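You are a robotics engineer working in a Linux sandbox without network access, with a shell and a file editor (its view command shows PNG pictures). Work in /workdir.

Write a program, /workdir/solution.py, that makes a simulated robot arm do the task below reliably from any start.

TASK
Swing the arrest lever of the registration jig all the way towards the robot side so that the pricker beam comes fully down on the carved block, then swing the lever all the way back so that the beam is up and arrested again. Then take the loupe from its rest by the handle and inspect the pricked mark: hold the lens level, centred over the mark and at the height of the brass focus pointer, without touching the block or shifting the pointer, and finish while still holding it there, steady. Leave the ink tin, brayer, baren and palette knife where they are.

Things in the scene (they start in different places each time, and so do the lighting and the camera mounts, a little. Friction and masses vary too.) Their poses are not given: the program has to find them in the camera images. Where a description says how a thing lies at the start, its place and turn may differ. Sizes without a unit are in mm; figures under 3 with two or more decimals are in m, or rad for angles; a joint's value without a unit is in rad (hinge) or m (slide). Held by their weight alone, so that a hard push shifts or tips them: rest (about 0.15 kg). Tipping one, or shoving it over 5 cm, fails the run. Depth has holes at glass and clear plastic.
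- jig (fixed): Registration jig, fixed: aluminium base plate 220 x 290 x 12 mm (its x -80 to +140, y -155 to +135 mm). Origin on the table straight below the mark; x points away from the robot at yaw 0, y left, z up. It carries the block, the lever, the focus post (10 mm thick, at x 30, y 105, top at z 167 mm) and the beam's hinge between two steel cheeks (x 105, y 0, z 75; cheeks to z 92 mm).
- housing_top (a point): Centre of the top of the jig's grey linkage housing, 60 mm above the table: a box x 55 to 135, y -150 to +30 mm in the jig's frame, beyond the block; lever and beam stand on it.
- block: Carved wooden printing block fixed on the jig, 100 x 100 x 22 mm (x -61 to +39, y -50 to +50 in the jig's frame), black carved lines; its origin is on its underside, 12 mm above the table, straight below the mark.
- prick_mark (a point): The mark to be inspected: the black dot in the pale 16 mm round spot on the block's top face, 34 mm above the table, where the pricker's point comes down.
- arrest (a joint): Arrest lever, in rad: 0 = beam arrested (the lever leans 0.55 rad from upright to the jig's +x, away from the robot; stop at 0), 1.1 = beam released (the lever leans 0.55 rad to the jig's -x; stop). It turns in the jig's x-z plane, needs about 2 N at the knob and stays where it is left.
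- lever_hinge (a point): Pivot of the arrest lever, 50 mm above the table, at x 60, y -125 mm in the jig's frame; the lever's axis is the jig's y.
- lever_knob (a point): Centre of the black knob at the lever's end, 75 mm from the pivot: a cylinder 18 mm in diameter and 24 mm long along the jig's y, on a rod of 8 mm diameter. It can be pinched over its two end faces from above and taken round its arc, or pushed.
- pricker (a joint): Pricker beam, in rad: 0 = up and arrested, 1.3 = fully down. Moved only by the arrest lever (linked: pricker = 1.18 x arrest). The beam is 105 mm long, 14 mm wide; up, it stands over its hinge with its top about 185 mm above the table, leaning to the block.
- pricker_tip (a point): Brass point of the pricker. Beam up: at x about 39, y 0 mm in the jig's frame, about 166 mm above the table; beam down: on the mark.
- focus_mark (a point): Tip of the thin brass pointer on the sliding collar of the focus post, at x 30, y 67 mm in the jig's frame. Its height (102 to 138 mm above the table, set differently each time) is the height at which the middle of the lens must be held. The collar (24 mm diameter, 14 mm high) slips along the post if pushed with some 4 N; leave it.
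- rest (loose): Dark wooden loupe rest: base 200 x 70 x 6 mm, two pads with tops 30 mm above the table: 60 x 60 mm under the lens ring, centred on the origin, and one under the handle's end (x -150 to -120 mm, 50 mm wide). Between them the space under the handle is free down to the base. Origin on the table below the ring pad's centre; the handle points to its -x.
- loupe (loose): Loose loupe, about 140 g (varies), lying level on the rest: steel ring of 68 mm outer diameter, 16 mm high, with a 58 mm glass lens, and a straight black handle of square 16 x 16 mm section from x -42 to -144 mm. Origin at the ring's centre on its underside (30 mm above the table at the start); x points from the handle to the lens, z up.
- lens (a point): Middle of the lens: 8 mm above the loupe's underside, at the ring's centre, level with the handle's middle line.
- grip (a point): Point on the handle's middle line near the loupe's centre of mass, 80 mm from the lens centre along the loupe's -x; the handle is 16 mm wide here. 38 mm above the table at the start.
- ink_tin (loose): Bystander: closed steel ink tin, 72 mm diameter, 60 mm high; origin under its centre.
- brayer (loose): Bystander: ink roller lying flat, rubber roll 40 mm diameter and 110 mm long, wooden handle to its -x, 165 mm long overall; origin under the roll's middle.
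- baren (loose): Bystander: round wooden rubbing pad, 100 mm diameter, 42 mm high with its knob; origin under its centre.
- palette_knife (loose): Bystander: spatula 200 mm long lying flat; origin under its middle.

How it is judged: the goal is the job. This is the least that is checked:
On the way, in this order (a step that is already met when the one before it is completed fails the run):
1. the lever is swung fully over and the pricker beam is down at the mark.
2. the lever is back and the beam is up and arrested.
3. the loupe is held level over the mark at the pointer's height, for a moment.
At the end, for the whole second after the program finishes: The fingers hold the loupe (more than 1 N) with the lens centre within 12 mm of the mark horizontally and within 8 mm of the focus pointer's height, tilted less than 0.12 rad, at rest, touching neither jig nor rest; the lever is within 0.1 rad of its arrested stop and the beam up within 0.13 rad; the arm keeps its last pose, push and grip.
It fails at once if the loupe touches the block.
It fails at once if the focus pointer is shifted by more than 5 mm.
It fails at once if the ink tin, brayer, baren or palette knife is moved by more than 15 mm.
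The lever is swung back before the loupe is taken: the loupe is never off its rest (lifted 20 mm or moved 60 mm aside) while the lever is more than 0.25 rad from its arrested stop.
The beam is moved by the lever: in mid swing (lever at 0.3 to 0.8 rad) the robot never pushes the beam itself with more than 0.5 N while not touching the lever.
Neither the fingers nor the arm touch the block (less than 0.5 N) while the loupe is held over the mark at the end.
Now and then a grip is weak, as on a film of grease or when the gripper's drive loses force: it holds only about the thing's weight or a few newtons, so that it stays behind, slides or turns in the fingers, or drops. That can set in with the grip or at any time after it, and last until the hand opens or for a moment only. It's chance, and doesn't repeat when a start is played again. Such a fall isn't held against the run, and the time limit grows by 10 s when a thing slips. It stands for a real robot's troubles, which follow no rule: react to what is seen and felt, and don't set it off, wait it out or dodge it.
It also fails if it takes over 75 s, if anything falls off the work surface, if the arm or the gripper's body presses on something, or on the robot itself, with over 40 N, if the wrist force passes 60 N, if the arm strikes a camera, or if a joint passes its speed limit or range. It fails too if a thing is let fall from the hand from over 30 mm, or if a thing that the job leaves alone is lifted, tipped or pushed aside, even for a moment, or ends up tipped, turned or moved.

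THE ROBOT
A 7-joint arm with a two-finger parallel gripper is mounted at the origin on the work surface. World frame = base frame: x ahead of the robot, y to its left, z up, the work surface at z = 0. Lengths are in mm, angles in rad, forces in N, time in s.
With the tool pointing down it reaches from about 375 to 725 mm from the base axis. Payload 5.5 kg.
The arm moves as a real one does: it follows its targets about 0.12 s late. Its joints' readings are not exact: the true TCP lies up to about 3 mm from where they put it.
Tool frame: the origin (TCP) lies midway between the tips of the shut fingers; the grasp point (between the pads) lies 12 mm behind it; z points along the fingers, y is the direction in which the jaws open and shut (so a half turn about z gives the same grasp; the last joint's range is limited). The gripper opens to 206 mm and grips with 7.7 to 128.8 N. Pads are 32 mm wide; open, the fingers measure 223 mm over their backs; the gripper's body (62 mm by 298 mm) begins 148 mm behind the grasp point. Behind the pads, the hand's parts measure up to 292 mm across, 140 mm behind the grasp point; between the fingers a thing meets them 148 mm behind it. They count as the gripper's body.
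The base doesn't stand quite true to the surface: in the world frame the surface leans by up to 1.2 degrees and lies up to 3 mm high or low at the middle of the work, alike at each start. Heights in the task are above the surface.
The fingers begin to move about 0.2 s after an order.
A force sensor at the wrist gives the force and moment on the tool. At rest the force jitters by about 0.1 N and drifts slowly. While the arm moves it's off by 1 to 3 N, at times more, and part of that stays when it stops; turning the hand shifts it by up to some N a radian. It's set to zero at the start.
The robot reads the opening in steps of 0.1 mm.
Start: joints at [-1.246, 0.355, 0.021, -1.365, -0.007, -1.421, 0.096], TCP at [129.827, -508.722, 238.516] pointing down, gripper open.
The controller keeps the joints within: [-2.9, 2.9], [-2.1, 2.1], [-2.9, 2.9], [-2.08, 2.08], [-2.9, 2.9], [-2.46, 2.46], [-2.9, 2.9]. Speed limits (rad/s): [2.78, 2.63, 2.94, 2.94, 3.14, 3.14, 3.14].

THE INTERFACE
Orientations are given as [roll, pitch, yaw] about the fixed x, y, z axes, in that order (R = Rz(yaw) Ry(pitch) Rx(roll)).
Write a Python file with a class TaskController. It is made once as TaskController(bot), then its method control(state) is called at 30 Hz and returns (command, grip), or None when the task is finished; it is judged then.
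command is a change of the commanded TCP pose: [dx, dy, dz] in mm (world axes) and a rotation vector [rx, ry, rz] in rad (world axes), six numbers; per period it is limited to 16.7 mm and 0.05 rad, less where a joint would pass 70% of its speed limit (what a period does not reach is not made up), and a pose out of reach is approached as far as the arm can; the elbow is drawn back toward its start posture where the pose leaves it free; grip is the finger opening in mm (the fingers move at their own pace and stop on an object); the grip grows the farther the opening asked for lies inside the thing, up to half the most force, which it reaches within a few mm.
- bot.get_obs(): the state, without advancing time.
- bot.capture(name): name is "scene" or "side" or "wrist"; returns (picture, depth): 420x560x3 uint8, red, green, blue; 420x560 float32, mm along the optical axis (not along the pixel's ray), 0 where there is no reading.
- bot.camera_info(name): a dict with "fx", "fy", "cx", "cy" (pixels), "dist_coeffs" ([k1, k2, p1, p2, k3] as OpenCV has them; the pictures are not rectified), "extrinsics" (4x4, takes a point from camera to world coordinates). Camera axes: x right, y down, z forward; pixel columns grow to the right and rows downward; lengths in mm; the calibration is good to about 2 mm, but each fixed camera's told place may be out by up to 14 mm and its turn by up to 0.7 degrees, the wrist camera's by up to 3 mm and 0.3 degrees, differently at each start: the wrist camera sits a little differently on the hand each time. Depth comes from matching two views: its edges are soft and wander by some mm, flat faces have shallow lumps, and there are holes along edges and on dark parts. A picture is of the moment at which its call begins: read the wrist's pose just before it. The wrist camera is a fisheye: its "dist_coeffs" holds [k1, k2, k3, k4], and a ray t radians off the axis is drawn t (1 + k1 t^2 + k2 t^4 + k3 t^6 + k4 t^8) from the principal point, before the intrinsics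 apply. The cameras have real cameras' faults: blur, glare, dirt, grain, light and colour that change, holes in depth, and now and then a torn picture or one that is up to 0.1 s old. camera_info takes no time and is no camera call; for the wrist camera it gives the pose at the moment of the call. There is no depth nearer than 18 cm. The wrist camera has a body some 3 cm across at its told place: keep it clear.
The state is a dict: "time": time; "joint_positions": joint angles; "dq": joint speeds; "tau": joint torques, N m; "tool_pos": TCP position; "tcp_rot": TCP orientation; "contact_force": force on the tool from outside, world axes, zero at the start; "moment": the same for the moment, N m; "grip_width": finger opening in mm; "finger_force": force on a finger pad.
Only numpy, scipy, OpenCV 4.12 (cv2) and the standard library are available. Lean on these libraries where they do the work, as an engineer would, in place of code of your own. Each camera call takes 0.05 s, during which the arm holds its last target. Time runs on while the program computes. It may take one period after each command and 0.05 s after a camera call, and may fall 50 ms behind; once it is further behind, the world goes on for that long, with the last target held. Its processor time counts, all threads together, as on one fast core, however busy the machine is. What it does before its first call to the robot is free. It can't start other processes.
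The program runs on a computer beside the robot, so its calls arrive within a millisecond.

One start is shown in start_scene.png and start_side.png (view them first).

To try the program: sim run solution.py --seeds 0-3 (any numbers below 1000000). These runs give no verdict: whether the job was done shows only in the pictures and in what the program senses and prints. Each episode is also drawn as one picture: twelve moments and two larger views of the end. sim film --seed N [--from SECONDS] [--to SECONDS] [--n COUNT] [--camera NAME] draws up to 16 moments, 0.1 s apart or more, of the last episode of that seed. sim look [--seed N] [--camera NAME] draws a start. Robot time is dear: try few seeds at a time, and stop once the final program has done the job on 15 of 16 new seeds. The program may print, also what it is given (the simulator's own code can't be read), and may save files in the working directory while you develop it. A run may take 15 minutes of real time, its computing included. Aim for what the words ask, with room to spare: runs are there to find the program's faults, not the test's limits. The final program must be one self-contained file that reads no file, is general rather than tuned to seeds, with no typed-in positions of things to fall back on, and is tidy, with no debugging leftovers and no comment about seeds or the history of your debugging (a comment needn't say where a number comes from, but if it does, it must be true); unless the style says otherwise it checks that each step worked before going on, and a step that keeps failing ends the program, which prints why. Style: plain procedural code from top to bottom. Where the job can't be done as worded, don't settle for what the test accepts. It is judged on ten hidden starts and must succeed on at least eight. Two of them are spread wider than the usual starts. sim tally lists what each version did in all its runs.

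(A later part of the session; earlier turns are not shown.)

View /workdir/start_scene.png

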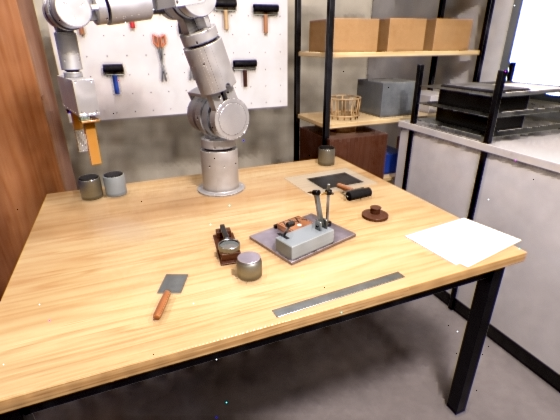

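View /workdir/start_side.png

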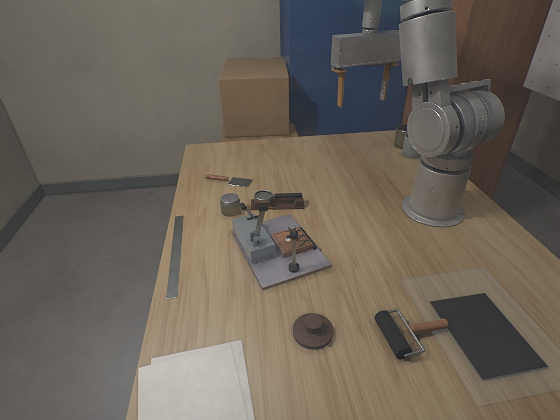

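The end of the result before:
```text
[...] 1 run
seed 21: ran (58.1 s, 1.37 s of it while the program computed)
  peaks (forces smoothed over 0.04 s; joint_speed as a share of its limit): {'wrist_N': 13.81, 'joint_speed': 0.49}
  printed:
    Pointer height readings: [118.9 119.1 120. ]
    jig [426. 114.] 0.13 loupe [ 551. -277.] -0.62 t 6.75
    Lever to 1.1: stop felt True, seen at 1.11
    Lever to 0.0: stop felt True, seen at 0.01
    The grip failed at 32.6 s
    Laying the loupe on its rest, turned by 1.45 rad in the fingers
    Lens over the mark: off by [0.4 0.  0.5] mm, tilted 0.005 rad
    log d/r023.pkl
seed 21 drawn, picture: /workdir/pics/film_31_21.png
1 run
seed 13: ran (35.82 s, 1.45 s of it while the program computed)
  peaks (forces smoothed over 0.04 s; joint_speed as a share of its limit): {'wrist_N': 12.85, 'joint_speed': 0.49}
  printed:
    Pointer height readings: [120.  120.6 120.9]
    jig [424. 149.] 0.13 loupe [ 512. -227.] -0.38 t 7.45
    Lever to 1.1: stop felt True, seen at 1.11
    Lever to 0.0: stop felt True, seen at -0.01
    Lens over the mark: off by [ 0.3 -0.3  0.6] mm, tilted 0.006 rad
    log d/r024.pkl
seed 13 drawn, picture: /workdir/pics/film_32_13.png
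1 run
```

```bash
cd /workdir; python3 - <<'E'
import pickle,numpy as np
tr=pickle.load(open('d/r024.pkl','rb'))[1]
print([s['time'] for s,_,g in tr if s['finger_force']>40][0],[(round(s['time'],2),round(s['finger_force'])) for s,_,g in tr[-6:]])
p=np.array([s['tool_pos'] for s,_,g in tr[-20:]]);print(np.linalg.norm(np.diff(p,axis=0),axis=1).round(2)*30)
tr=pickle.load(open('d/r022.pkl','rb'))[1]
print([(round(s['time'],1),s['tool_pos'].round(),s['tcp_rot'].round(2),s['joint_positions'][3].round(2)) for s,_,g in tr if s['time']>33 and s['finger_force']>40][0])
E
```

View /workdir/pics/film_31_21.png

```bash
cd /workdir; sed -n '1,60p;385,760p' solution.py; awk 'length>115' solution.py
```

```text
27.4333 [(34.3, 64), (34.33, 64), (34.37, 64), (34.4, 64), (34.43, 64), (34.47, 64)]
[3.9 1.5 1.2 1.2 0.9 0.6 0.9 4.2 1.8 1.8 2.4 1.8 1.2 0.3 1.2 1.8 1.5 0.9
 0.6]
(39.0, array([ 373., -100.,    4.]), array([3.13, 0.03, 0.73]), np.float64(-2.05))
```

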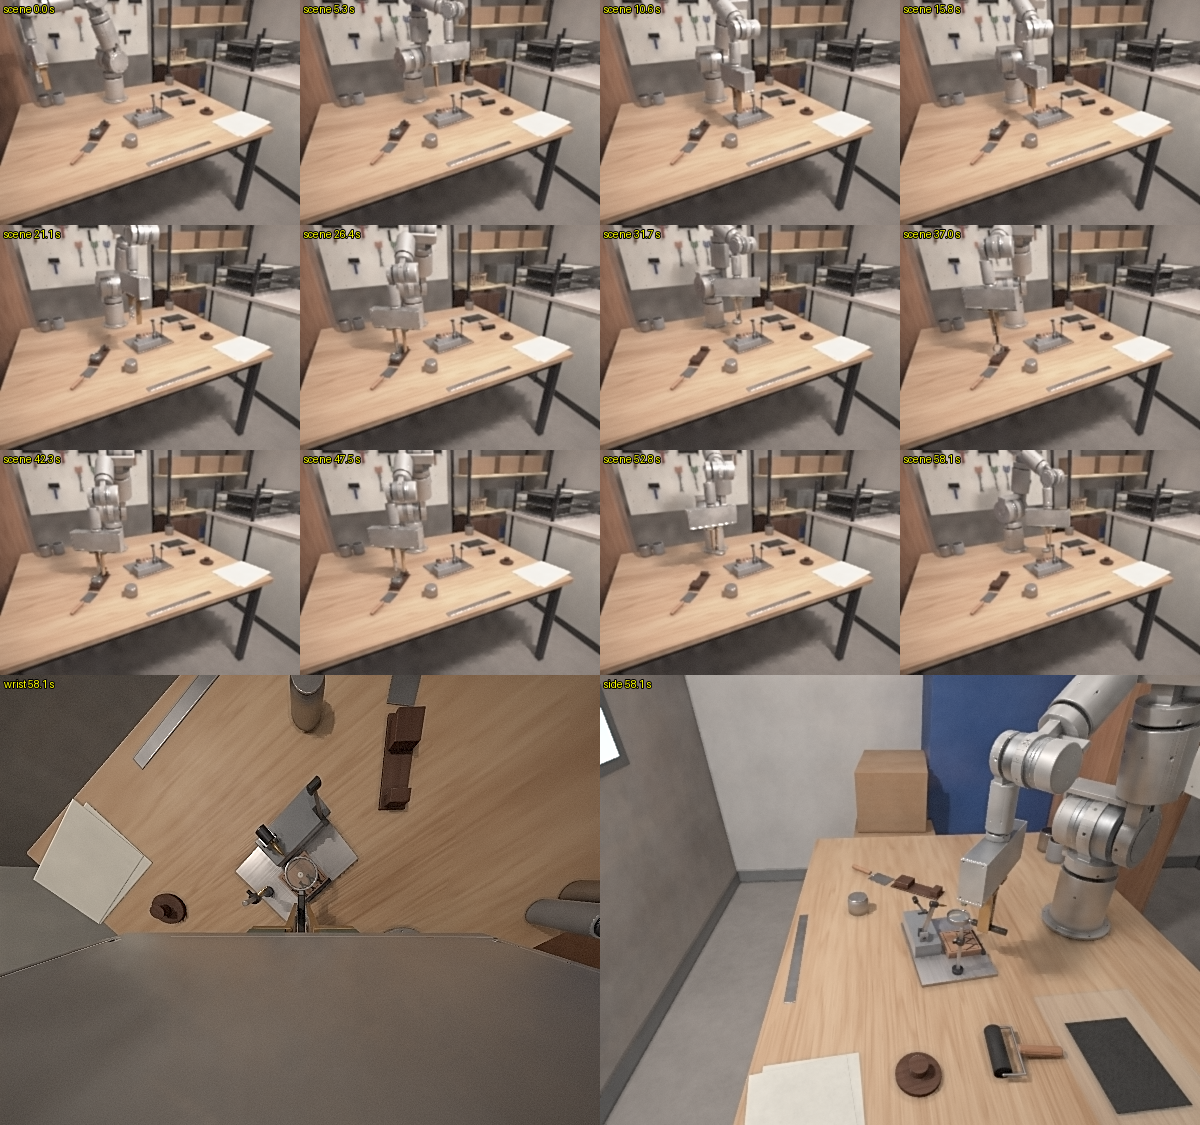

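```text
"""Prick the block with the jig's lever, then hold the loupe over the mark.

Lengths are in mm, angles in rad, forces in N. Poses are 4x4 matrices, in the world frame
unless said otherwise. Everything is located with the wrist camera. The steps of the job are
generators that yield one (command, grip) per control period; job() at the bottom runs them.
"""
from types import SimpleNamespace

import cv2
import numpy as np
from scipy.ndimage import gaussian_filter1d
from scipy.optimize import least_squares
from scipy.spatial.transform import Rotation

cv2.setNumThreads(1)

# The jig, in its own frame. Boxes are (lower corner, upper corner) and reach into the table.
PLATE = ((-80, -155, -20), (140, 135, 12))
BLOCK = ((-61, -50, -20), (39, 50, 34))
HOUSING = ((55, -150, -20), (135, 30, 60))
LEVER_PIVOT = np.array([60.0, -125.0, 50.0])
LEVER_LENGTH = 75.0
LEVER_TRAVEL = 1.1
KNOB_RADIUS = 9.0
BEAM_HINGE = np.array([105.0, 0.0, 75.0])
BEAM_TRAVEL = 1.3
POST_X, POST_Y = 30.0, 105.0

# Way of the lens to the mark, in the jig's (x, y). At the carrying height the loupe misses the
# lever, the housing and the block on it, even if it swings down in the fingers.
WAY_IN = ((40.0, -200.0), (-10.0, -50.0))

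# The loupe, in a frame at the middle of the lens with x from the handle to the lens.
HANDLE = ((-144, -8, -8), (-34, 8, 8))
RING_RADIUS = 31.5
GRIP_X = -80.0

# The hand.
RATE = 30
INNER_REACH = 385.0   # least distance from the base for a low, upright hand
TIP_DEPTH = 12.0      # from the grasp point to the finger tips
WIDE_OPEN = 206.0
FORK_GAP = 36.0       # opening with which the fingers straddle the lever's knob
GRASP_GAP = 44.0      # opening with which they go down over the loupe's handle
STOP_FORCE = 10.0     # push that shows the lever is against a stop
BUMP_FORCE = 15.0     # rise of the wrist force that ends a move
FIRM_FORCE = 40.0     # least finger force of a sound grip

# Heights over the table.
CLEAR_HEIGHT = 210.0  # finger tips, above all of the jig
CARRY_HEIGHT = 165.0  # grasp point, with the loupe in the fingers

# Height maps, and the bearings from which the table is surveyed.
CELL = 4.0
MAP_CORNER = np.array([120.0, -720.0])
MAP_SHAPE = (195, 330)
SURVEY_BEARINGS = (-0.6, 0.05, 0.45, -0.3, -0.95)


class StepFailed(Exception):
    robot.target = target
    yield change, robot.grip


def wait(robot, seconds):
    for _ in range(round(seconds * RATE)):
        yield np.zeros(6), robot.grip


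def ease(seconds):
    """Share of a move done after each of its periods, starting and ending gently."""
    return (1 - np.cos(np.linspace(0, np.pi, round(seconds * RATE) + 1)[1:])) / 2


def move(robot, goal, speed=350.0, all_is_well=lambda: True):
    """Move to the goal, curving around the base. False if cut short by a bump or by the check."""
    start, force = robot.target, robot.state["contact_force"]
    turn = pose_change(start, goal)[3:]
    distance, angle = separation(start, goal)
    first, last = (np.array([np.hypot(x, y), np.arctan2(y, x), z]) for x, y, z in (start[:3, 3], goal[:3, 3]))
    for share in ease(max(np.pi / 2 * distance / speed, 1.25 * angle, 0.4)):
        radius, bearing, z = first + share * (last - first)
        target = pose((radius * np.cos(bearing), radius * np.sin(bearing), z))
        target[:3, :3] = Rotation.from_rotvec(share * turn).as_matrix() @ start[:3, :3]
        yield from command(robot, target)
        felt = robot.state["contact_force"]
        if np.linalg.norm(felt - force) > BUMP_FORCE and np.linalg.norm(felt) > np.linalg.norm(force):
            print("Bumped into something")
            yield from back_off(robot)
            return False
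        if not all_is_well():
            return False
    return True


def back_off(robot):
    """Bring the commanded pose, which runs ahead of the hand, back to a little behind it."""
    start = robot.target
    lag = pose_change(start, hand_pose(robot))[:3]
    for share in (0.4, 0.8, 1.2):
        yield from command(robot, pose(share * lag) @ start)
    yield from wait(robot, 0.3)


def go(robot, goal, speed=350.0):
    """Move to the goal and settle, making up for what the arm did not follow. True if it got there."""
    for _ in range(2):
        if not (yield from move(robot, goal, speed)):
            return False
        yield from wait(robot, 0.4)
        distance, angle = separation(hand_pose(robot), goal)
        if distance < 6 and angle < 0.03:
            return True
        robot.target = hand_pose(robot)
    return False


def rise_clear(robot, table):
    if to_local(table, robot.target[:3, 3])[2] < CLEAR_HEIGHT - 5:
        if not (yield from move(robot, at_height(table, robot.target, CLEAR_HEIGHT), 250)):
            raise StepFailed("the hand is caught on something")


def survey_pose(bearing):
    return hand_down(pose(rpy=(0, 0, bearing)), (440, 0, 300))


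# ---------------------------------------------------------------- step 1: survey

def survey(robot):
    """Look over the table from above until the jig and the loupe are both found."""
    clouds = []
    for bearing in SURVEY_BEARINGS:
        yield from go(robot, survey_pose(bearing), 450)
        clouds.append(look(robot).points)
        if len(clouds) > 1:
            points = np.vstack(clouds)
            table = fit_table(points)
            jig, loupe = search_jig(table, points), search_loupe(table, points)
            if jig is not None and loupe is not None:
                return SimpleNamespace(table=table, jig=jig, rest=loupe)
    raise StepFailed("the jig or the loupe is not found")


def measure_jig(robot, scene):
    """Pass over the jig to fix its pose and the height of the focus pointer."""
    views = []
    for y in (65, 80, 50):
        for x in (-70, 5, 80):
            yield from go(robot, hand_down(scene.jig, (x, y, CLEAR_HEIGHT)))
            views.append(look(robot))
        jig = refine_jig(scene.jig, np.vstack([view.points for view in views]))
        height = None if jig is None else pointer_height(jig, views)
        if height is not None:
            scene.jig, scene.focus_height = jig, height
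            return
    raise StepFailed("the height of the focus pointer cannot be measured")


# ---------------------------------------------------------------- step 2: the lever

def fork_pose(jig, angle, shift=0.0):
    """Tool pose with a finger before and behind the knob, shifted along the jig's x."""
    lean = LEVER_TRAVEL / 2 - angle
    knob = LEVER_PIVOT + LEVER_LENGTH * np.array([np.sin(lean), 0, np.cos(lean)])
    return hand_down(jig, knob + (shift, 0, -6), np.pi / 2)


def straddle_knob(robot, scene, angle):
    robot.grip = FORK_GAP
    for _ in range(3):
        yield from rise_clear(robot, scene.table)
        fork = fork_pose(scene.jig, angle)
        yield from go(robot, at_height(scene.table, fork, CLEAR_HEIGHT))
        seen = lever_angle(scene.jig, look(robot).points)
        if abs(seen - angle) > 0.15:
            angle = np.clip(seen, 0, LEVER_TRAVEL)
        elif (yield from go(robot, fork, 130)):
            return angle
    raise StepFailed("the fingers do not get around the lever's knob")


def push_lever(robot, jig, start, end):
    """Push the knob round its arc, the last of it slowly. True if a stop is felt where it should be."""
    way = 1 if end > 0 else -1
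    slack = -way * (FORK_GAP / 2 - KNOB_RADIUS)
    near_end = end - way * 0.13
    zero = robot.state["contact_force"]
    against_stop = jig[:3, :3] @ (way * np.cos(LEVER_TRAVEL / 2), 0, np.sin(LEVER_TRAVEL / 2))

    def push():
        return (robot.state["contact_force"] - zero) @ against_stop

    for share in ease(0.4):
        yield from command(robot, fork_pose(jig, start, slack * share))
    for share in ease(1.8):
        if push() > 2.5 * STOP_FORCE:
            yield from back_off(robot)
            return False
        yield from command(robot, fork_pose(jig, start + (near_end - start) * share, slack))
    for angle in near_end + way * np.arange(0, 0.36, 0.005):
        if push() > STOP_FORCE:
            break
        yield from command(robot, fork_pose(jig, angle, slack))
    short = way * (robot.state["tool_pos"] - fork_pose(jig, end, slack)[:3, 3]) @ jig[:3, 0]
    stop_felt = push() > STOP_FORCE and short < 8
    yield from back_off(robot)
    yield from move(robot, fork_pose(jig, end))
    yield from wait(robot, 0.3)
    return stop_felt


def swing_lever(robot, scene, start, end):
    """Swing the straddled lever until its stop is felt and the beam is not seen to be elsewhere."""
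    for _ in range(3):
        stop_felt = yield from push_lever(robot, scene.jig, start, end)
        seen = lever_angle(scene.jig, look(robot).points)
        print(f"Lever to {end}: stop felt {stop_felt}, seen at {seen:.2f}")
        if stop_felt and (np.isnan(seen) or abs(seen - end) < 0.12):
            return
        start = yield from straddle_knob(robot, scene, end)
    raise StepFailed(f"the lever does not reach its stop at {end} rad")


# ---------------------------------------------------------------- step 3: taking the loupe

def find_loupe(robot, scene, last_seen):
    """Look for the loupe from above where it was last, then all over the table."""
    robot.grip = WIDE_OPEN
    x, y = last_seen[:2, 3]
    bearing = np.arctan2(y, x)
    above = hand_down(pose(rpy=(0, 0, bearing)), (np.clip(np.hypot(x, y) - 100, 420, 650), 0, 250))
    clouds = []
    others = sorted(SURVEY_BEARINGS, key=lambda other: abs(other - bearing))
    for viewpoint in [above] + [survey_pose(other) for other in others]:
        yield from go(robot, viewpoint)
        clouds.append(look(robot).points)
        loupe = search_loupe(scene.table, np.vstack(clouds[-2:]))
        if loupe is not None:
            return loupe
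    raise StepFailed("the loupe is lost")


def grip_radius(loupe):
    """Distance of the handle's grip point from the base axis."""
    return np.hypot(*to_world(loupe, (GRIP_X, 0, 0))[:2])


def plan_grasp(table, loupe, points):
    """Tool pose on the handle, as near the grip point and as deep as there is room for the fingers."""
    lying = relative(table, loupe)
    pitch = np.clip(dip(lying), -0.3, 0.3) if abs(dip(lying)) > 0.05 else 0.0
    pitch += np.clip((INNER_REACH + 15 - grip_radius(loupe)) / 300, 0, 0.12)  # leaning back reaches nearer
    options = []
    for along in GRIP_X + np.array([0, 12, -12, -24]):
        grasp = table @ pose(to_world(lying, (along, 0, 0)), (0, pitch, heading(lying)))
        x, y, z = to_local(grasp, points).T
        below = z[(np.abs(x) < 19) & (np.abs(y) > 15) & (np.abs(y) < GRASP_GAP / 2 + 12) & (z < 100)]
        floor = 16 * abs(pitch) - to_local(table, grasp[:3, 3])[2]
        if len(below) > 20:
            floor = max(floor, np.percentile(below, 92))
        tips = max(-TIP_DEPTH, floor + 2)
        options.append((tips + 0.2 * abs(along - GRIP_X), tips, grasp))
    _, tips, grasp = min(options, key=lambda option: option[0])
    return hand_down(grasp, (0, 0, min(tips, 0)))


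def handle_is_between_pads(robot):
    return 12 < robot.state["grip_width"] < 24


def grip_is_firm(robot):
    return handle_is_between_pads(robot) and robot.state["finger_force"] > FIRM_FORCE


def let_go(robot, scene):
    robot.grip = GRASP_GAP
    yield from wait(robot, 0.6)
    yield from rise_clear(robot, scene.table)


def grasp_loupe(robot, scene, loupe):
    """Grip the handle. Returns the loupe's pose in the grasp frame, or None with the hand open."""
    robot.grip = 120.0
    lying = relative(scene.table, loupe)
    x, y, _ = to_world(lying, (GRIP_X, 0, 0))
    yield from go(robot, hand_down(scene.table, (x, y, CLEAR_HEIGHT), heading(lying)))
    points = look(robot).points
    loupe = refine_loupe(loupe, points)
    if loupe is None:
        print("The loupe is not where it was expected")
        return None
    robot.grip = GRASP_GAP
    grasp = plan_grasp(scene.table, loupe, points)
    arrived = yield from go(robot, grasp @ pose((0, 0, -35)), 250)
    if arrived and (yield from go(robot, grasp, 60)):
        for _ in range(2):
            robot.grip = 0.0
            yield from wait(robot, 0.9)
            if grip_is_firm(robot):
                view = look(robot)
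                held = loupe_in_hand(view, relative(grasp_frame(view.hand), loupe))
                if held is not None:
                    return held
            print(f"Poor grip: {robot.state['grip_width']:.1f} mm, {robot.state['finger_force']:.1f} N")
            robot.grip = GRASP_GAP
            yield from wait(robot, 0.7)
    yield from let_go(robot, scene)
    return None


# ---------------------------------------------------------------- step 4: holding it over the mark

def pads_only(held):
    """The held pose without the roll and yaw that flat pads on a square handle do not allow."""
    return pose(held[:3, 3], (0, dip(held), 0))


def confirm_grip(robot, held):
    """The loupe's present pose in the grasp frame if it is still firmly held as it was, else None."""
    for _ in range(2):
        if not grip_is_firm(robot):
            break
        now = loupe_in_hand(look(robot), held)
        if now is not None and np.linalg.norm((now - held)[[0, 2], 3]) < 4 and abs(dip(now) - dip(held)) < 0.04:
            return now
        yield from wait(robot, 0.1)
    return None


def carry(robot, held, goal, speed):
    """Move the hand while feeling and watching the loupe. False if it slipped or the way is blocked."""
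    next_look = robot.state["time"]

    def all_is_well():
        nonlocal next_look
        if not grip_is_firm(robot):
            return False
        if robot.state["time"] < next_look:
            return True
        next_look = robot.state["time"] + 0.4
        view = look(robot)
        return ring_is_seen(grasp_frame(view.hand) @ held, view.points)

    for _ in range(4):
        if (yield from move(robot, goal, speed, all_is_well)):
            return True
        if (yield from confirm_grip(robot, held)) is None:
            return False
        next_look = robot.state["time"] + 0.8
    return False


def lens_pose(scene, xyz):
    """Level loupe pose at a place of the jig, its handle swung aside if it would be too near the base."""
    options = [scene.jig @ pose(xyz, (0, 0, yaw)) for yaw in (0, 0.25, -0.25, 0.5, -0.5, 0.75, -0.75)]
    return max(options, key=lambda lens: min(grip_radius(lens), INNER_REACH))


def bring_over_mark(robot, scene, held, focus):
    """Lift the loupe and carry it to the focus pose. False if it has to be gripped anew."""
    loupe = grasp_frame(robot.target) @ held
    side = to_local(scene.jig, loupe[:3, 3])[1]
    height = CLEAR_HEIGHT if side > POST_Y - 65 else CARRY_HEIGHT
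    if not (yield from carry(robot, held, hand_for(at_height(scene.table, loupe, height), held), 130)):
        return False
    if abs(dip(held)) > 0.15 or (yield from confirm_grip(robot, held)) is None:
        return False
    for x, y in WAY_IN if side < WAY_IN[0][1] else WAY_IN[1:]:
        if not (yield from carry(robot, held, hand_for(lens_pose(scene, (x, y, height)), pads_only(held)), 250)):
            return False
    return (yield from carry(robot, held, hand_for(focus, pads_only(held)), 130))


def settle_over_mark(robot, held, focus):
    """Trim the lens until it is seen in place and steady. False if it has to be gripped anew."""
    before = None
    for _ in range(12):
        yield from wait(robot, 0.4)
        now = yield from confirm_grip(robot, held)
        if now is None:
            return False
        lens = grasp_frame(hand_pose(robot)) @ now
        offset = to_local(focus, lens[:3, 3])
        tilt = np.arccos(min(1.0, lens[:3, 2] @ focus[:3, 2]))
        if np.hypot(*offset[:2]) > 4 or abs(offset[2]) > 2 or tilt > 0.06:
            correction = 0.7 * pose_change(hand_pose(robot), hand_for(focus, pads_only(now)))
            trimmed = pose(robot.target[:3, 3] + correction[:3])
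            trimmed[:3, :3] = Rotation.from_rotvec(correction[3:]).as_matrix() @ robot.target[:3, :3]
            yield from move(robot, trimmed, 60)
        elif before is not None and np.linalg.norm(offset - before) < 1.2:
            print(f"Lens over the mark: off by {np.round(offset, 1)} mm, tilted {tilt:.3f} rad")
            return True
        before = offset
    raise StepFailed("the lens does not settle over the mark")


# ---------------------------------------------------------------- after a slip: putting it back

def set_down_pose(rest, held, clearance=0.0):
    """Upright tool pose at which the low end of the held loupe is over its pad of the rest."""
    low_end = np.array([34.0 if dip(held) > 0 else -144.0, 0, -8])
    inset = 8 * np.clip(dip(held) / 0.2, 0, 1)
    return hand_down(rest, low_end - to_world(held, low_end) + (-inset, 0, clearance - TIP_DEPTH))


def put_back(robot, scene, held):
    """Lay the loupe on its rest, low end first, as long as it stays in the fingers."""
    def still_there():
        return handle_is_between_pads(robot)

    rest = scene.table @ pose(to_local(scene.table, scene.rest[:3, 3]), (0, 0, heading(scene.rest)))
    lens = to_world(grasp_frame(robot.target), (-GRIP_X, 0, 0))
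    if np.hypot(*to_local(rest, lens)[:2]) > 15:
        lens_x, lens_y, _ = to_local(scene.jig, lens)
        way_out = [lens_pose(scene, (x, y, 0)) for x, y in WAY_IN[::-1] if y < lens_y - 5] + [rest]
        route = [hand_down(place, (GRIP_X, 0, 0)) for place in way_out]
        if np.hypot(lens_x, lens_y) > 30:  # not under the pricker, so it can rise first
            route.insert(0, robot.target)
        now = loupe_in_hand(look(robot), held)
        height = CLEAR_HEIGHT if now is None or abs(dip(now)) > 0.15 else CARRY_HEIGHT - TIP_DEPTH
        for goal in route:
            if not (yield from move(robot, at_height(scene.table, goal, height), 250, still_there)):
                return
    for clearance in (15, 0):
        yield from wait(robot, 0.2)
        if not still_there():
            return
        now = loupe_in_hand(look(robot), held)
        held = held if now is None else pads_only(now)
        goal = set_down_pose(rest, held, clearance)
        if clearance == 0 or goal[2, 3] < robot.target[2, 3]:
            yield from move(robot, goal, 130 if clearance and now is not None else 45, still_there)
    print(f"Laying the loupe on its rest, turned by {dip(held):.2f} rad in the fingers")
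    if still_there() and abs(dip(held)) > 0.08:
        robot.grip = robot.state["grip_width"] - 0.1
```

```bash
cd /workdir; sim run solution.py --seeds 100-115 | tee final.txt | grep -v "printed\|drawn"; python3 - <<'E'
import re,cv2,numpy as np
fs=re.findall(r'picture: (\S+)',open('/workdir/final.txt').read())
t=[]
for f in fs:
    im=cv2.imread(f); t.append(np.hstack([cv2.resize(im[790:940,200:400],None,fx=1.25,fy=1.25)[:187],im[838:1025,860:1060]]))
cv2.imwrite('/workdir/m.png',np.vstack([np.hstack(t[i:i+4]) for i in range(0,16,4)]))
E
```

View /workdir/m.png

```text
seed 100: ran (33.59 s, 1.14 s of it while the program computed)
  peaks (forces smoothed over 0.04 s; joint_speed as a share of its limit): {'wrist_N': 24.52, 'joint_speed': 0.46}
    Pointer height readings: [135.6 136.  136.2]
    Lever to 1.1: stop felt True, seen at 1.12
    Lever to 0.0: stop felt True, seen at -0.03
    Lens over the mark: off by [ 0.5 -0.1  1. ] mm, tilted 0.002 rad
seed 101: ran (36.56 s, 1.31 s of it while the program computed)
  peaks (forces smoothed over 0.04 s; joint_speed as a share of its limit): {'wrist_N': 14.16, 'joint_speed': 0.45}
    Pointer height readings: [128.4 129.2 130.1]
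    Lever to 1.1: stop felt True, seen at 1.11
    Lever to 0.0: stop felt True, seen at -0.03
    Lens over the mark: off by [ 0.1 -0.2  0.5] mm, tilted 0.006 rad
seed 102: ran (35.12 s, 1.43 s of it while the program computed)
  peaks (forces smoothed over 0.04 s; joint_speed as a share of its limit): {'wrist_N': 16.14, 'joint_speed': 0.59}
    Pointer height readings: [124.6 124.9 125.2]
    Lever to 1.1: stop felt True, seen at 1.12
    Lever to 0.0: stop felt True, seen at 0.04
    Lens over the mark: off by [ 0.5 -0.1  0.4] mm, tilted 0.002 rad
seed 103: ran (33.8 s, 0.98 s of it while the program computed)
  peaks (forces smoothed over 0.04 s; joint_speed as a share of its limit): {'wrist_N': 12.17, 'joint_speed': 0.47}
    Pointer height readings: [131.7 131.7 132.4]
    Lever to 1.1: stop felt True, seen at 1.12
    Lever to 0.0: stop felt True, seen at -0.05
    Lens over the mark: off by [-0.2 -0.4  0.5] mm, tilted 0.001 rad
seed 104: ran (35.58 s, 1.18 s of it while the program computed)
  peaks (forces smoothed over 0.04 s; joint_speed as a share of its limit): {'wrist_N': 24.03, 'joint_speed': 0.47}
    Pointer height readings: [110.1 110.4 111.7]
    Lever to 1.1: stop felt True, seen at 1.12
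    Lever to 0.0: stop felt True, seen at -0.01
    Lens over the mark: off by [ 0.3 -0.5  0.6] mm, tilted 0.002 rad
seed 105: ran (34.4 s, 1.13 s of it while the program computed)
  peaks (forces smoothed over 0.04 s; joint_speed as a share of its limit): {'wrist_N': 12.91, 'joint_speed': 0.46}
    Pointer height readings: [114.1 115.4 116.5]
    Lever to 1.1: stop felt True, seen at 1.11
    Lever to 0.0: stop felt True, seen at -0.01
    Lens over the mark: off by [-0.1 -0.8  0.3] mm, tilted 0.002 rad
seed 106: ran (36.07 s, 1.1 s of it while the program computed)
  peaks (forces smoothed over 0.04 s; joint_speed as a share of its limit): {'wrist_N': 14.76, 'joint_speed': 0.49}
    Pointer height readings: [135.8 135.8 136.7]
    Lever to 1.1: stop felt True, seen at 1.11
    Lever to 0.0: stop felt True, seen at -0.00
    Lens over the mark: off by [ 0.3 -0.5  0.5] mm, tilted 0.008 rad
seed 107: ran (36.63 s, 1.17 s of it while the program computed)
  peaks (forces smoothed over 0.04 s; joint_speed as a share of its limit): {'wrist_N': 12.98, 'joint_speed': 0.47}
    Pointer height readings: [118.2 118.8 119.2]
    Lever to 1.1: stop felt True, seen at 1.11
    Lever to 0.0: stop felt True, seen at 0.01
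    Lens over the mark: off by [ 0.4 -0.4  0.7] mm, tilted 0.002 rad
seed 108: ran (39.19 s, 1.26 s of it while the program computed)
  peaks (forces smoothed over 0.04 s; joint_speed as a share of its limit): {'wrist_N': 13.3, 'joint_speed': 0.46}
    Pointer height readings: [109.2 109.2 109.3]
    Lever to 1.1: stop felt True, seen at 1.12
    Lever to 0.0: stop felt True, seen at -0.02
    Poor grip: 15.9 mm, 27.5 N
    Lens over the mark: off by [ 0.6 -0.3  0.6] mm, tilted 0.004 rad
seed 109: ran (53.25 s, 1.57 s of it while the program computed)
  peaks (forces smoothed over 0.04 s; joint_speed as a share of its limit): {'wrist_N': 12.63, 'joint_speed': 0.46}
    Pointer height readings: [121.4 122.3 122.4]
    Lever to 1.1: stop felt True, seen at 1.11
    Lever to 0.0: stop felt True, seen at -0.02
    The grip failed at 31.5 s
    Laying the loupe on its rest, turned by 0.18 rad in the fingers
    Lens over the mark: off by [ 0.7 -0.2  0.6] mm, tilted 0.003 rad
seed 110: ran (34.36 s, 1.12 s of it while the program computed)
  peaks (forces smoothed over 0.04 s; joint_speed as a share of its limit): {'wrist_N': 14.66, 'joint_speed': 0.46}
    Pointer height readings: [130.9 131.1 131.3]
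    Lever to 1.1: stop felt True, seen at 1.11
    Lever to 0.0: stop felt True, seen at -0.02
    Lens over the mark: off by [ 0.4 -0.5  0.6] mm, tilted 0.003 rad
seed 111: ran (44.2 s, 1.58 s of it while the program computed)
  peaks (forces smoothed over 0.04 s; joint_speed as a share of its limit): {'wrist_N': 13.16, 'joint_speed': 0.45}
    Pointer height readings: [126.8 128.3 128.5]
    Lever to 1.1: stop felt True, seen at 1.12
    Lever to 0.0: stop felt True, seen at -0.01
    The grip failed at 28.9 s
    Lens over the mark: off by [ 0.5 -0.3  0.6] mm, tilted 0.004 rad
seed 112: ran (35.93 s, 1.3 s of it while the program computed)
  peaks (forces smoothed over 0.04 s; joint_speed as a share of its limit): {'wrist_N': 16.57, 'joint_speed': 0.58}
    Pointer height readings: [102.7 102.9 103.6]
    Lever to 1.1: stop felt True, seen at 1.11
    Lever to 0.0: stop felt True, seen at 0.00
    Lens over the mark: off by [0.5 0.1 0.5] mm, tilted 0.007 rad
seed 113: ran (35.13 s, 1.34 s of it while the program computed)
  peaks (forces smoothed over 0.04 s; joint_speed as a share of its limit): {'wrist_N': 14.47, 'joint_speed': 0.45}
    Pointer height readings: [115.9 116.5 117.2]
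    Lever to 1.1: stop felt True, seen at 1.12
    Lever to 0.0: stop felt True, seen at 0.04
    Lens over the mark: off by [ 0.6 -0.3  0.6] mm, tilted 0.002 rad
seed 114: ran (34.72 s, 1.87 s of it while the program computed)
  peaks (forces smoothed over 0.04 s; joint_speed as a share of its limit): {'wrist_N': 13.05, 'joint_speed': 0.45}
    Pointer height readings: [120.  123.1 123.3]
    Lever to 1.1: stop felt True, seen at 1.11
    Lever to 0.0: stop felt True, seen at -0.02
    Lens over the mark: off by [ 0.3 -0.4  0.6] mm, tilted 0.003 rad
seed 115: ran (37.27 s, 1.18 s of it while the program computed)
  peaks (forces smoothed over 0.04 s; joint_speed as a share of its limit): {'wrist_N': 14.71, 'joint_speed': 0.46}
    Pointer height readings: [100.8 101.  101.6]
    Lever to 1.1: stop felt True, seen at 1.11
    Lever to 0.0: stop felt True, seen at 0.03
    Lens over the mark: off by [ 0.3 -0.3  0.6] mm, tilted 0.002 rad
16 run
```

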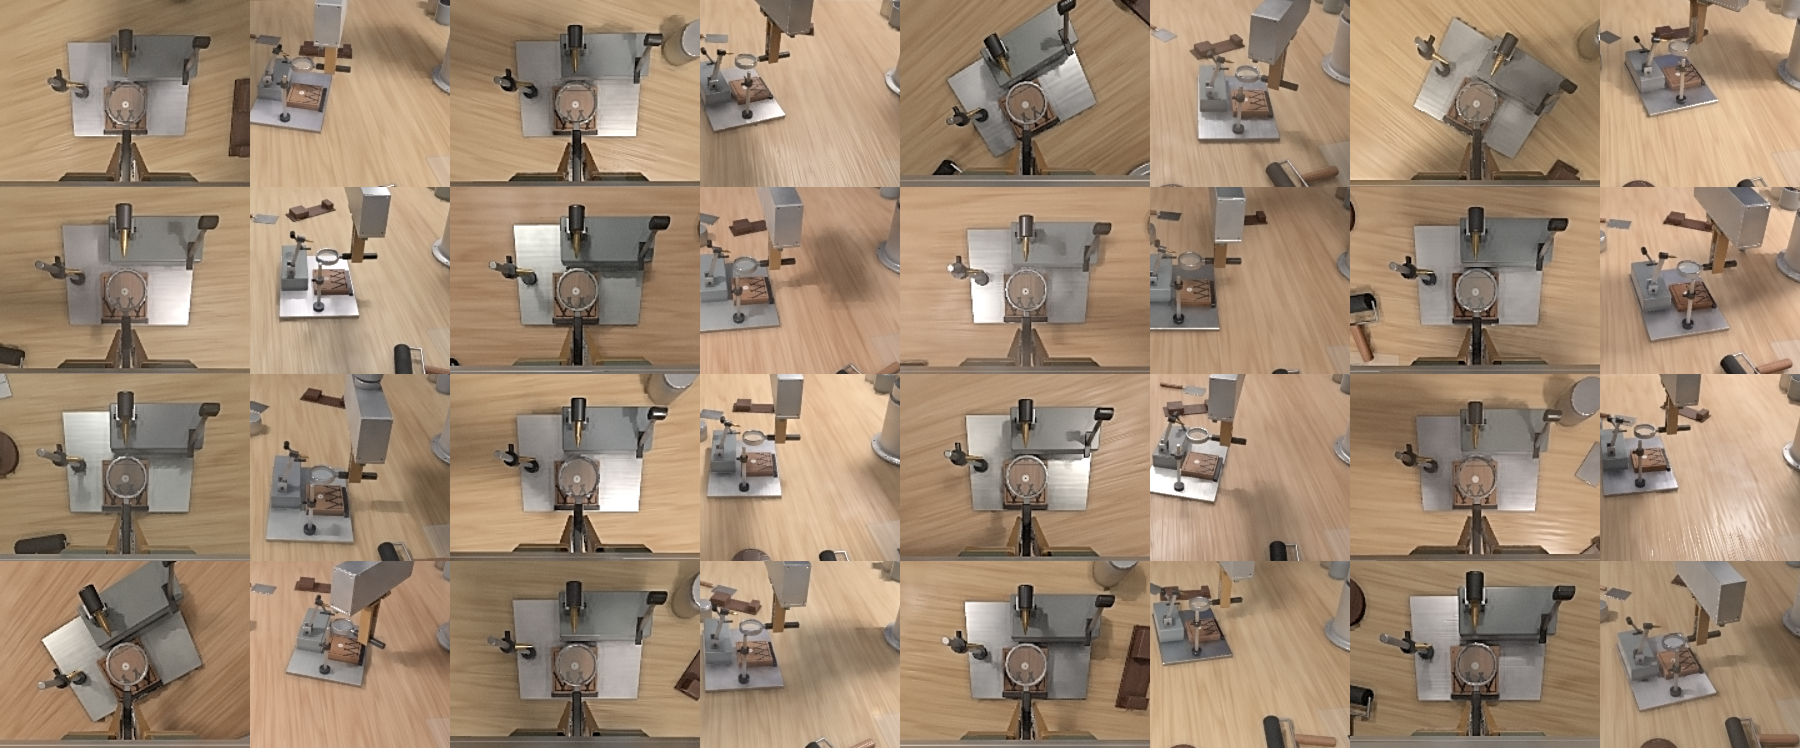

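```bash
cd /workdir; a=$(sim film --seed 111 --from 27.6 --to 38 --n 16 --camera wrist | cut -d' ' -f2); b=$(sim film --seed 109 --from 30 --to 42 --n 16 --camera wrist| cut -d' ' -f2); python3 -c "
import cv2,numpy as np
o=[]
for f in ['$a','$b']:
    im=cv2.imread(f); t=[cv2.resize(im[r*225+40:r*225+150,c*300+90:c*300+210],None,fx=1.8,fy=1.8) for r in range(4) for c in range(4)]
    o+=[np.hstack(t[:8]),np.hstack(t[8:])]
cv2.imwrite('m.png',np.vstack(o))"; sim tally | tail -30; sed -n '758,$p' solution.py; rm -rf d inj*.py dev.py part?.py t?.py v*.py lib0.py probe.py offgrip.py logger.py __pycache__
```

View /workdir/m.png

```text
versions 1-6: 10 runs
version 7, inj.py: 1 runs, on seeds 0; peak wrist force 14 N, highest fall 0 mm, largest shift of a thing to be left alone 0 mm
version 8, dev.py: 12 runs, on seeds 10-21; peak wrist force 17 N, highest fall 0 mm, largest shift of a thing to be left alone 0 mm
version 9, inj7.py: 1 runs, on seeds 7; peak wrist force 15 N, highest fall 0 mm, largest shift of a thing to be left alone 0 mm
version 10, inj8.py: 1 runs, on seeds 8; peak wrist force 18 N, highest fall 0 mm, largest shift of a thing to be left alone 0 mm
version 11, inj9.py: 1 runs, on seeds 9; peak wrist force 13 N, highest fall 108 mm, largest shift of a thing to be left alone 0 mm
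version 12, inj7.py: 1 runs, on seeds 7; peak wrist force 15 N, highest fall 0 mm, largest shift of a thing to be left alone 0 mm
version 13, inj2.py: 1 runs, on seeds 2; peak wrist force 61 N, highest fall 0 mm, largest shift of a thing to be left alone 0 mm
version 14, inj2.py: 1 runs, on seeds 2; peak wrist force 13 N, highest fall 0 mm, largest shift of a thing to be left alone 0 mm
version 15, inj16.py: 1 runs, on seeds 16; peak wrist force 16 N, highest fall 119 mm, largest shift of a thing to be left alone 0 mm
version 16, inj21.py: 1 runs, on seeds 21; peak wrist force 14 N, highest fall 0 mm, largest shift of a thing to be left alone 0 mm
version 17, inj13.py: 1 runs, on seeds 13; peak wrist force 13 N, highest fall 0 mm, largest shift of a thing to be left alone 0 mm
version 18, solution.py as it stands: 16 runs, on seeds 100-115; peak wrist force 24 N, highest fall 3 mm, largest shift of a thing to be left alone 0 mm
    print(f"Laying the loupe on its rest, turned by {dip(held):.2f} rad in the fingers")
    if still_there() and abs(dip(held)) > 0.08:
        robot.grip = robot.state["grip_width"] - 0.1
        yield from wait(robot, 0.3)
        for share in ease(0.5 + 1.5 * abs(dip(held))):
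            yield from command(robot, set_down_pose(rest, pose(rpy=(0, -share * dip(held), 0)) @ held))


# ---------------------------------------------------------------- the job

def job(robot):
    scene = yield from survey(robot)
    yield from measure_jig(robot, scene)

    angle = yield from straddle_knob(robot, scene, 0.0)
    yield from swing_lever(robot, scene, angle, LEVER_TRAVEL)
    yield from swing_lever(robot, scene, LEVER_TRAVEL, 0.0)
    yield from rise_clear(robot, scene.table)

    loupe = scene.rest
    focus = lens_pose(scene, (0, 0, scene.focus_height))
    for _ in range(5):
        held = yield from grasp_loupe(robot, scene, loupe)
        if held is not None:
            arrived = yield from bring_over_mark(robot, scene, held, focus)
            if arrived and (yield from settle_over_mark(robot, held, focus)):
                return
            print(f"The grip failed at {robot.state['time']:.1f} s")
            if handle_is_between_pads(robot):
                yield from put_back(robot, scene, held)
            loupe = grasp_frame(robot.target) @ held
            yield from let_go(robot, scene)
        loupe = yield from find_loupe(robot, scene, loupe)
    raise StepFailed("the loupe cannot be held")


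class TaskController:
    def __init__(self, bot):
        rays = pixel_rays(bot.camera_info("wrist"))
        self.robot = SimpleNamespace(bot=bot, state=bot.get_obs(), grip=WIDE_OPEN, rays=rays,
                                     usable_pixels=np.abs(rays).max(axis=-1) < 1.5)
        self.robot.target = hand_pose(self.robot)
        self.steps = job(self.robot)

    def control(self, state):
        self.robot.state = state
        try:
            return next(self.steps, None)
        except StepFailed as failure:
            print("Giving up:", failure)
            return None
```

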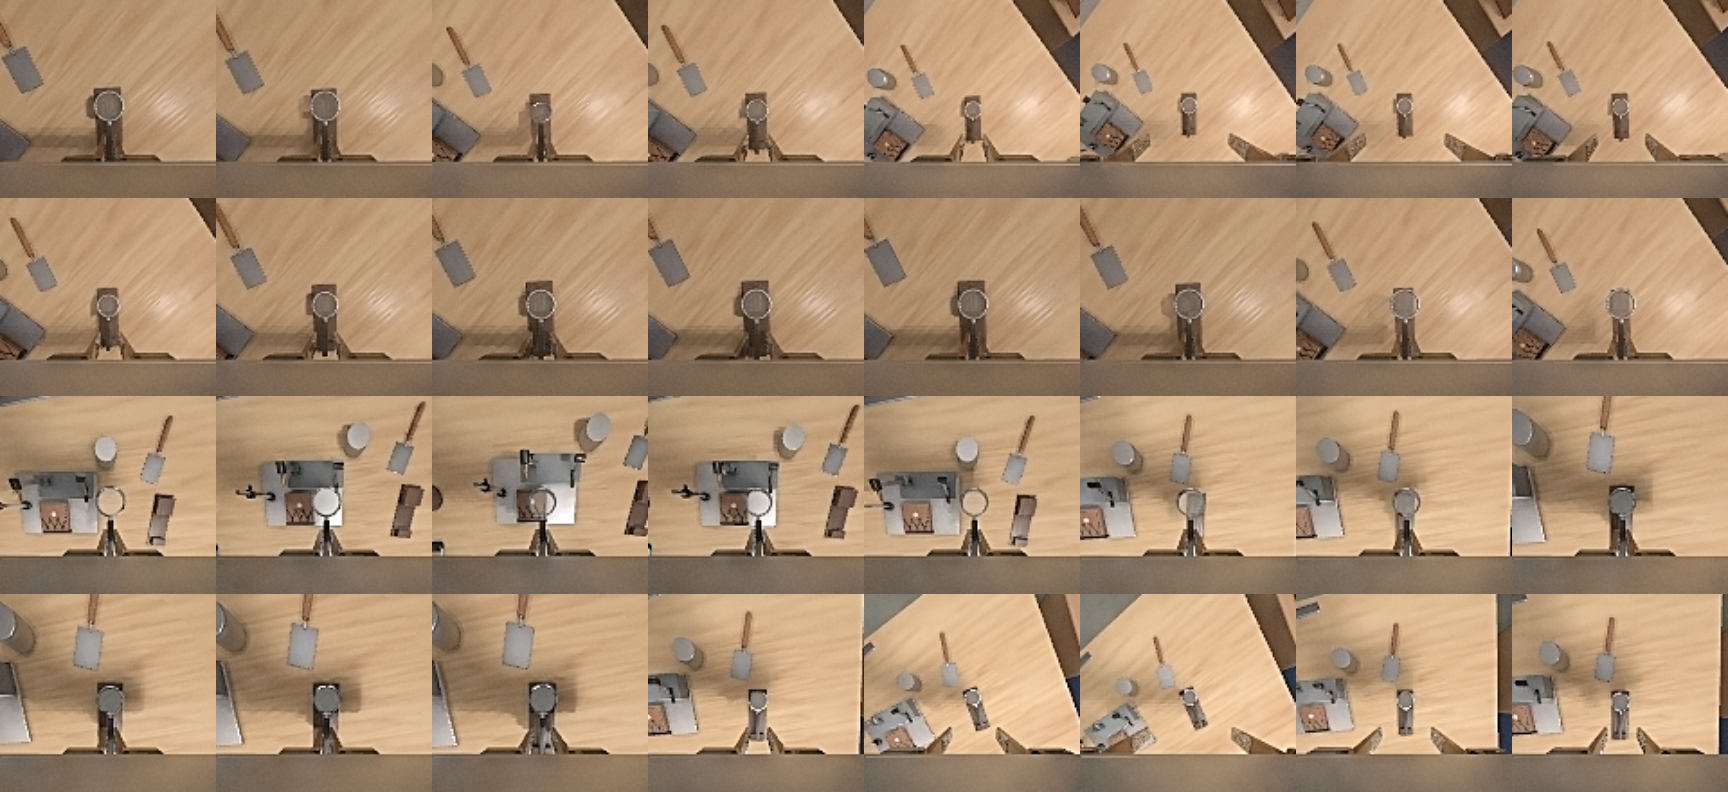

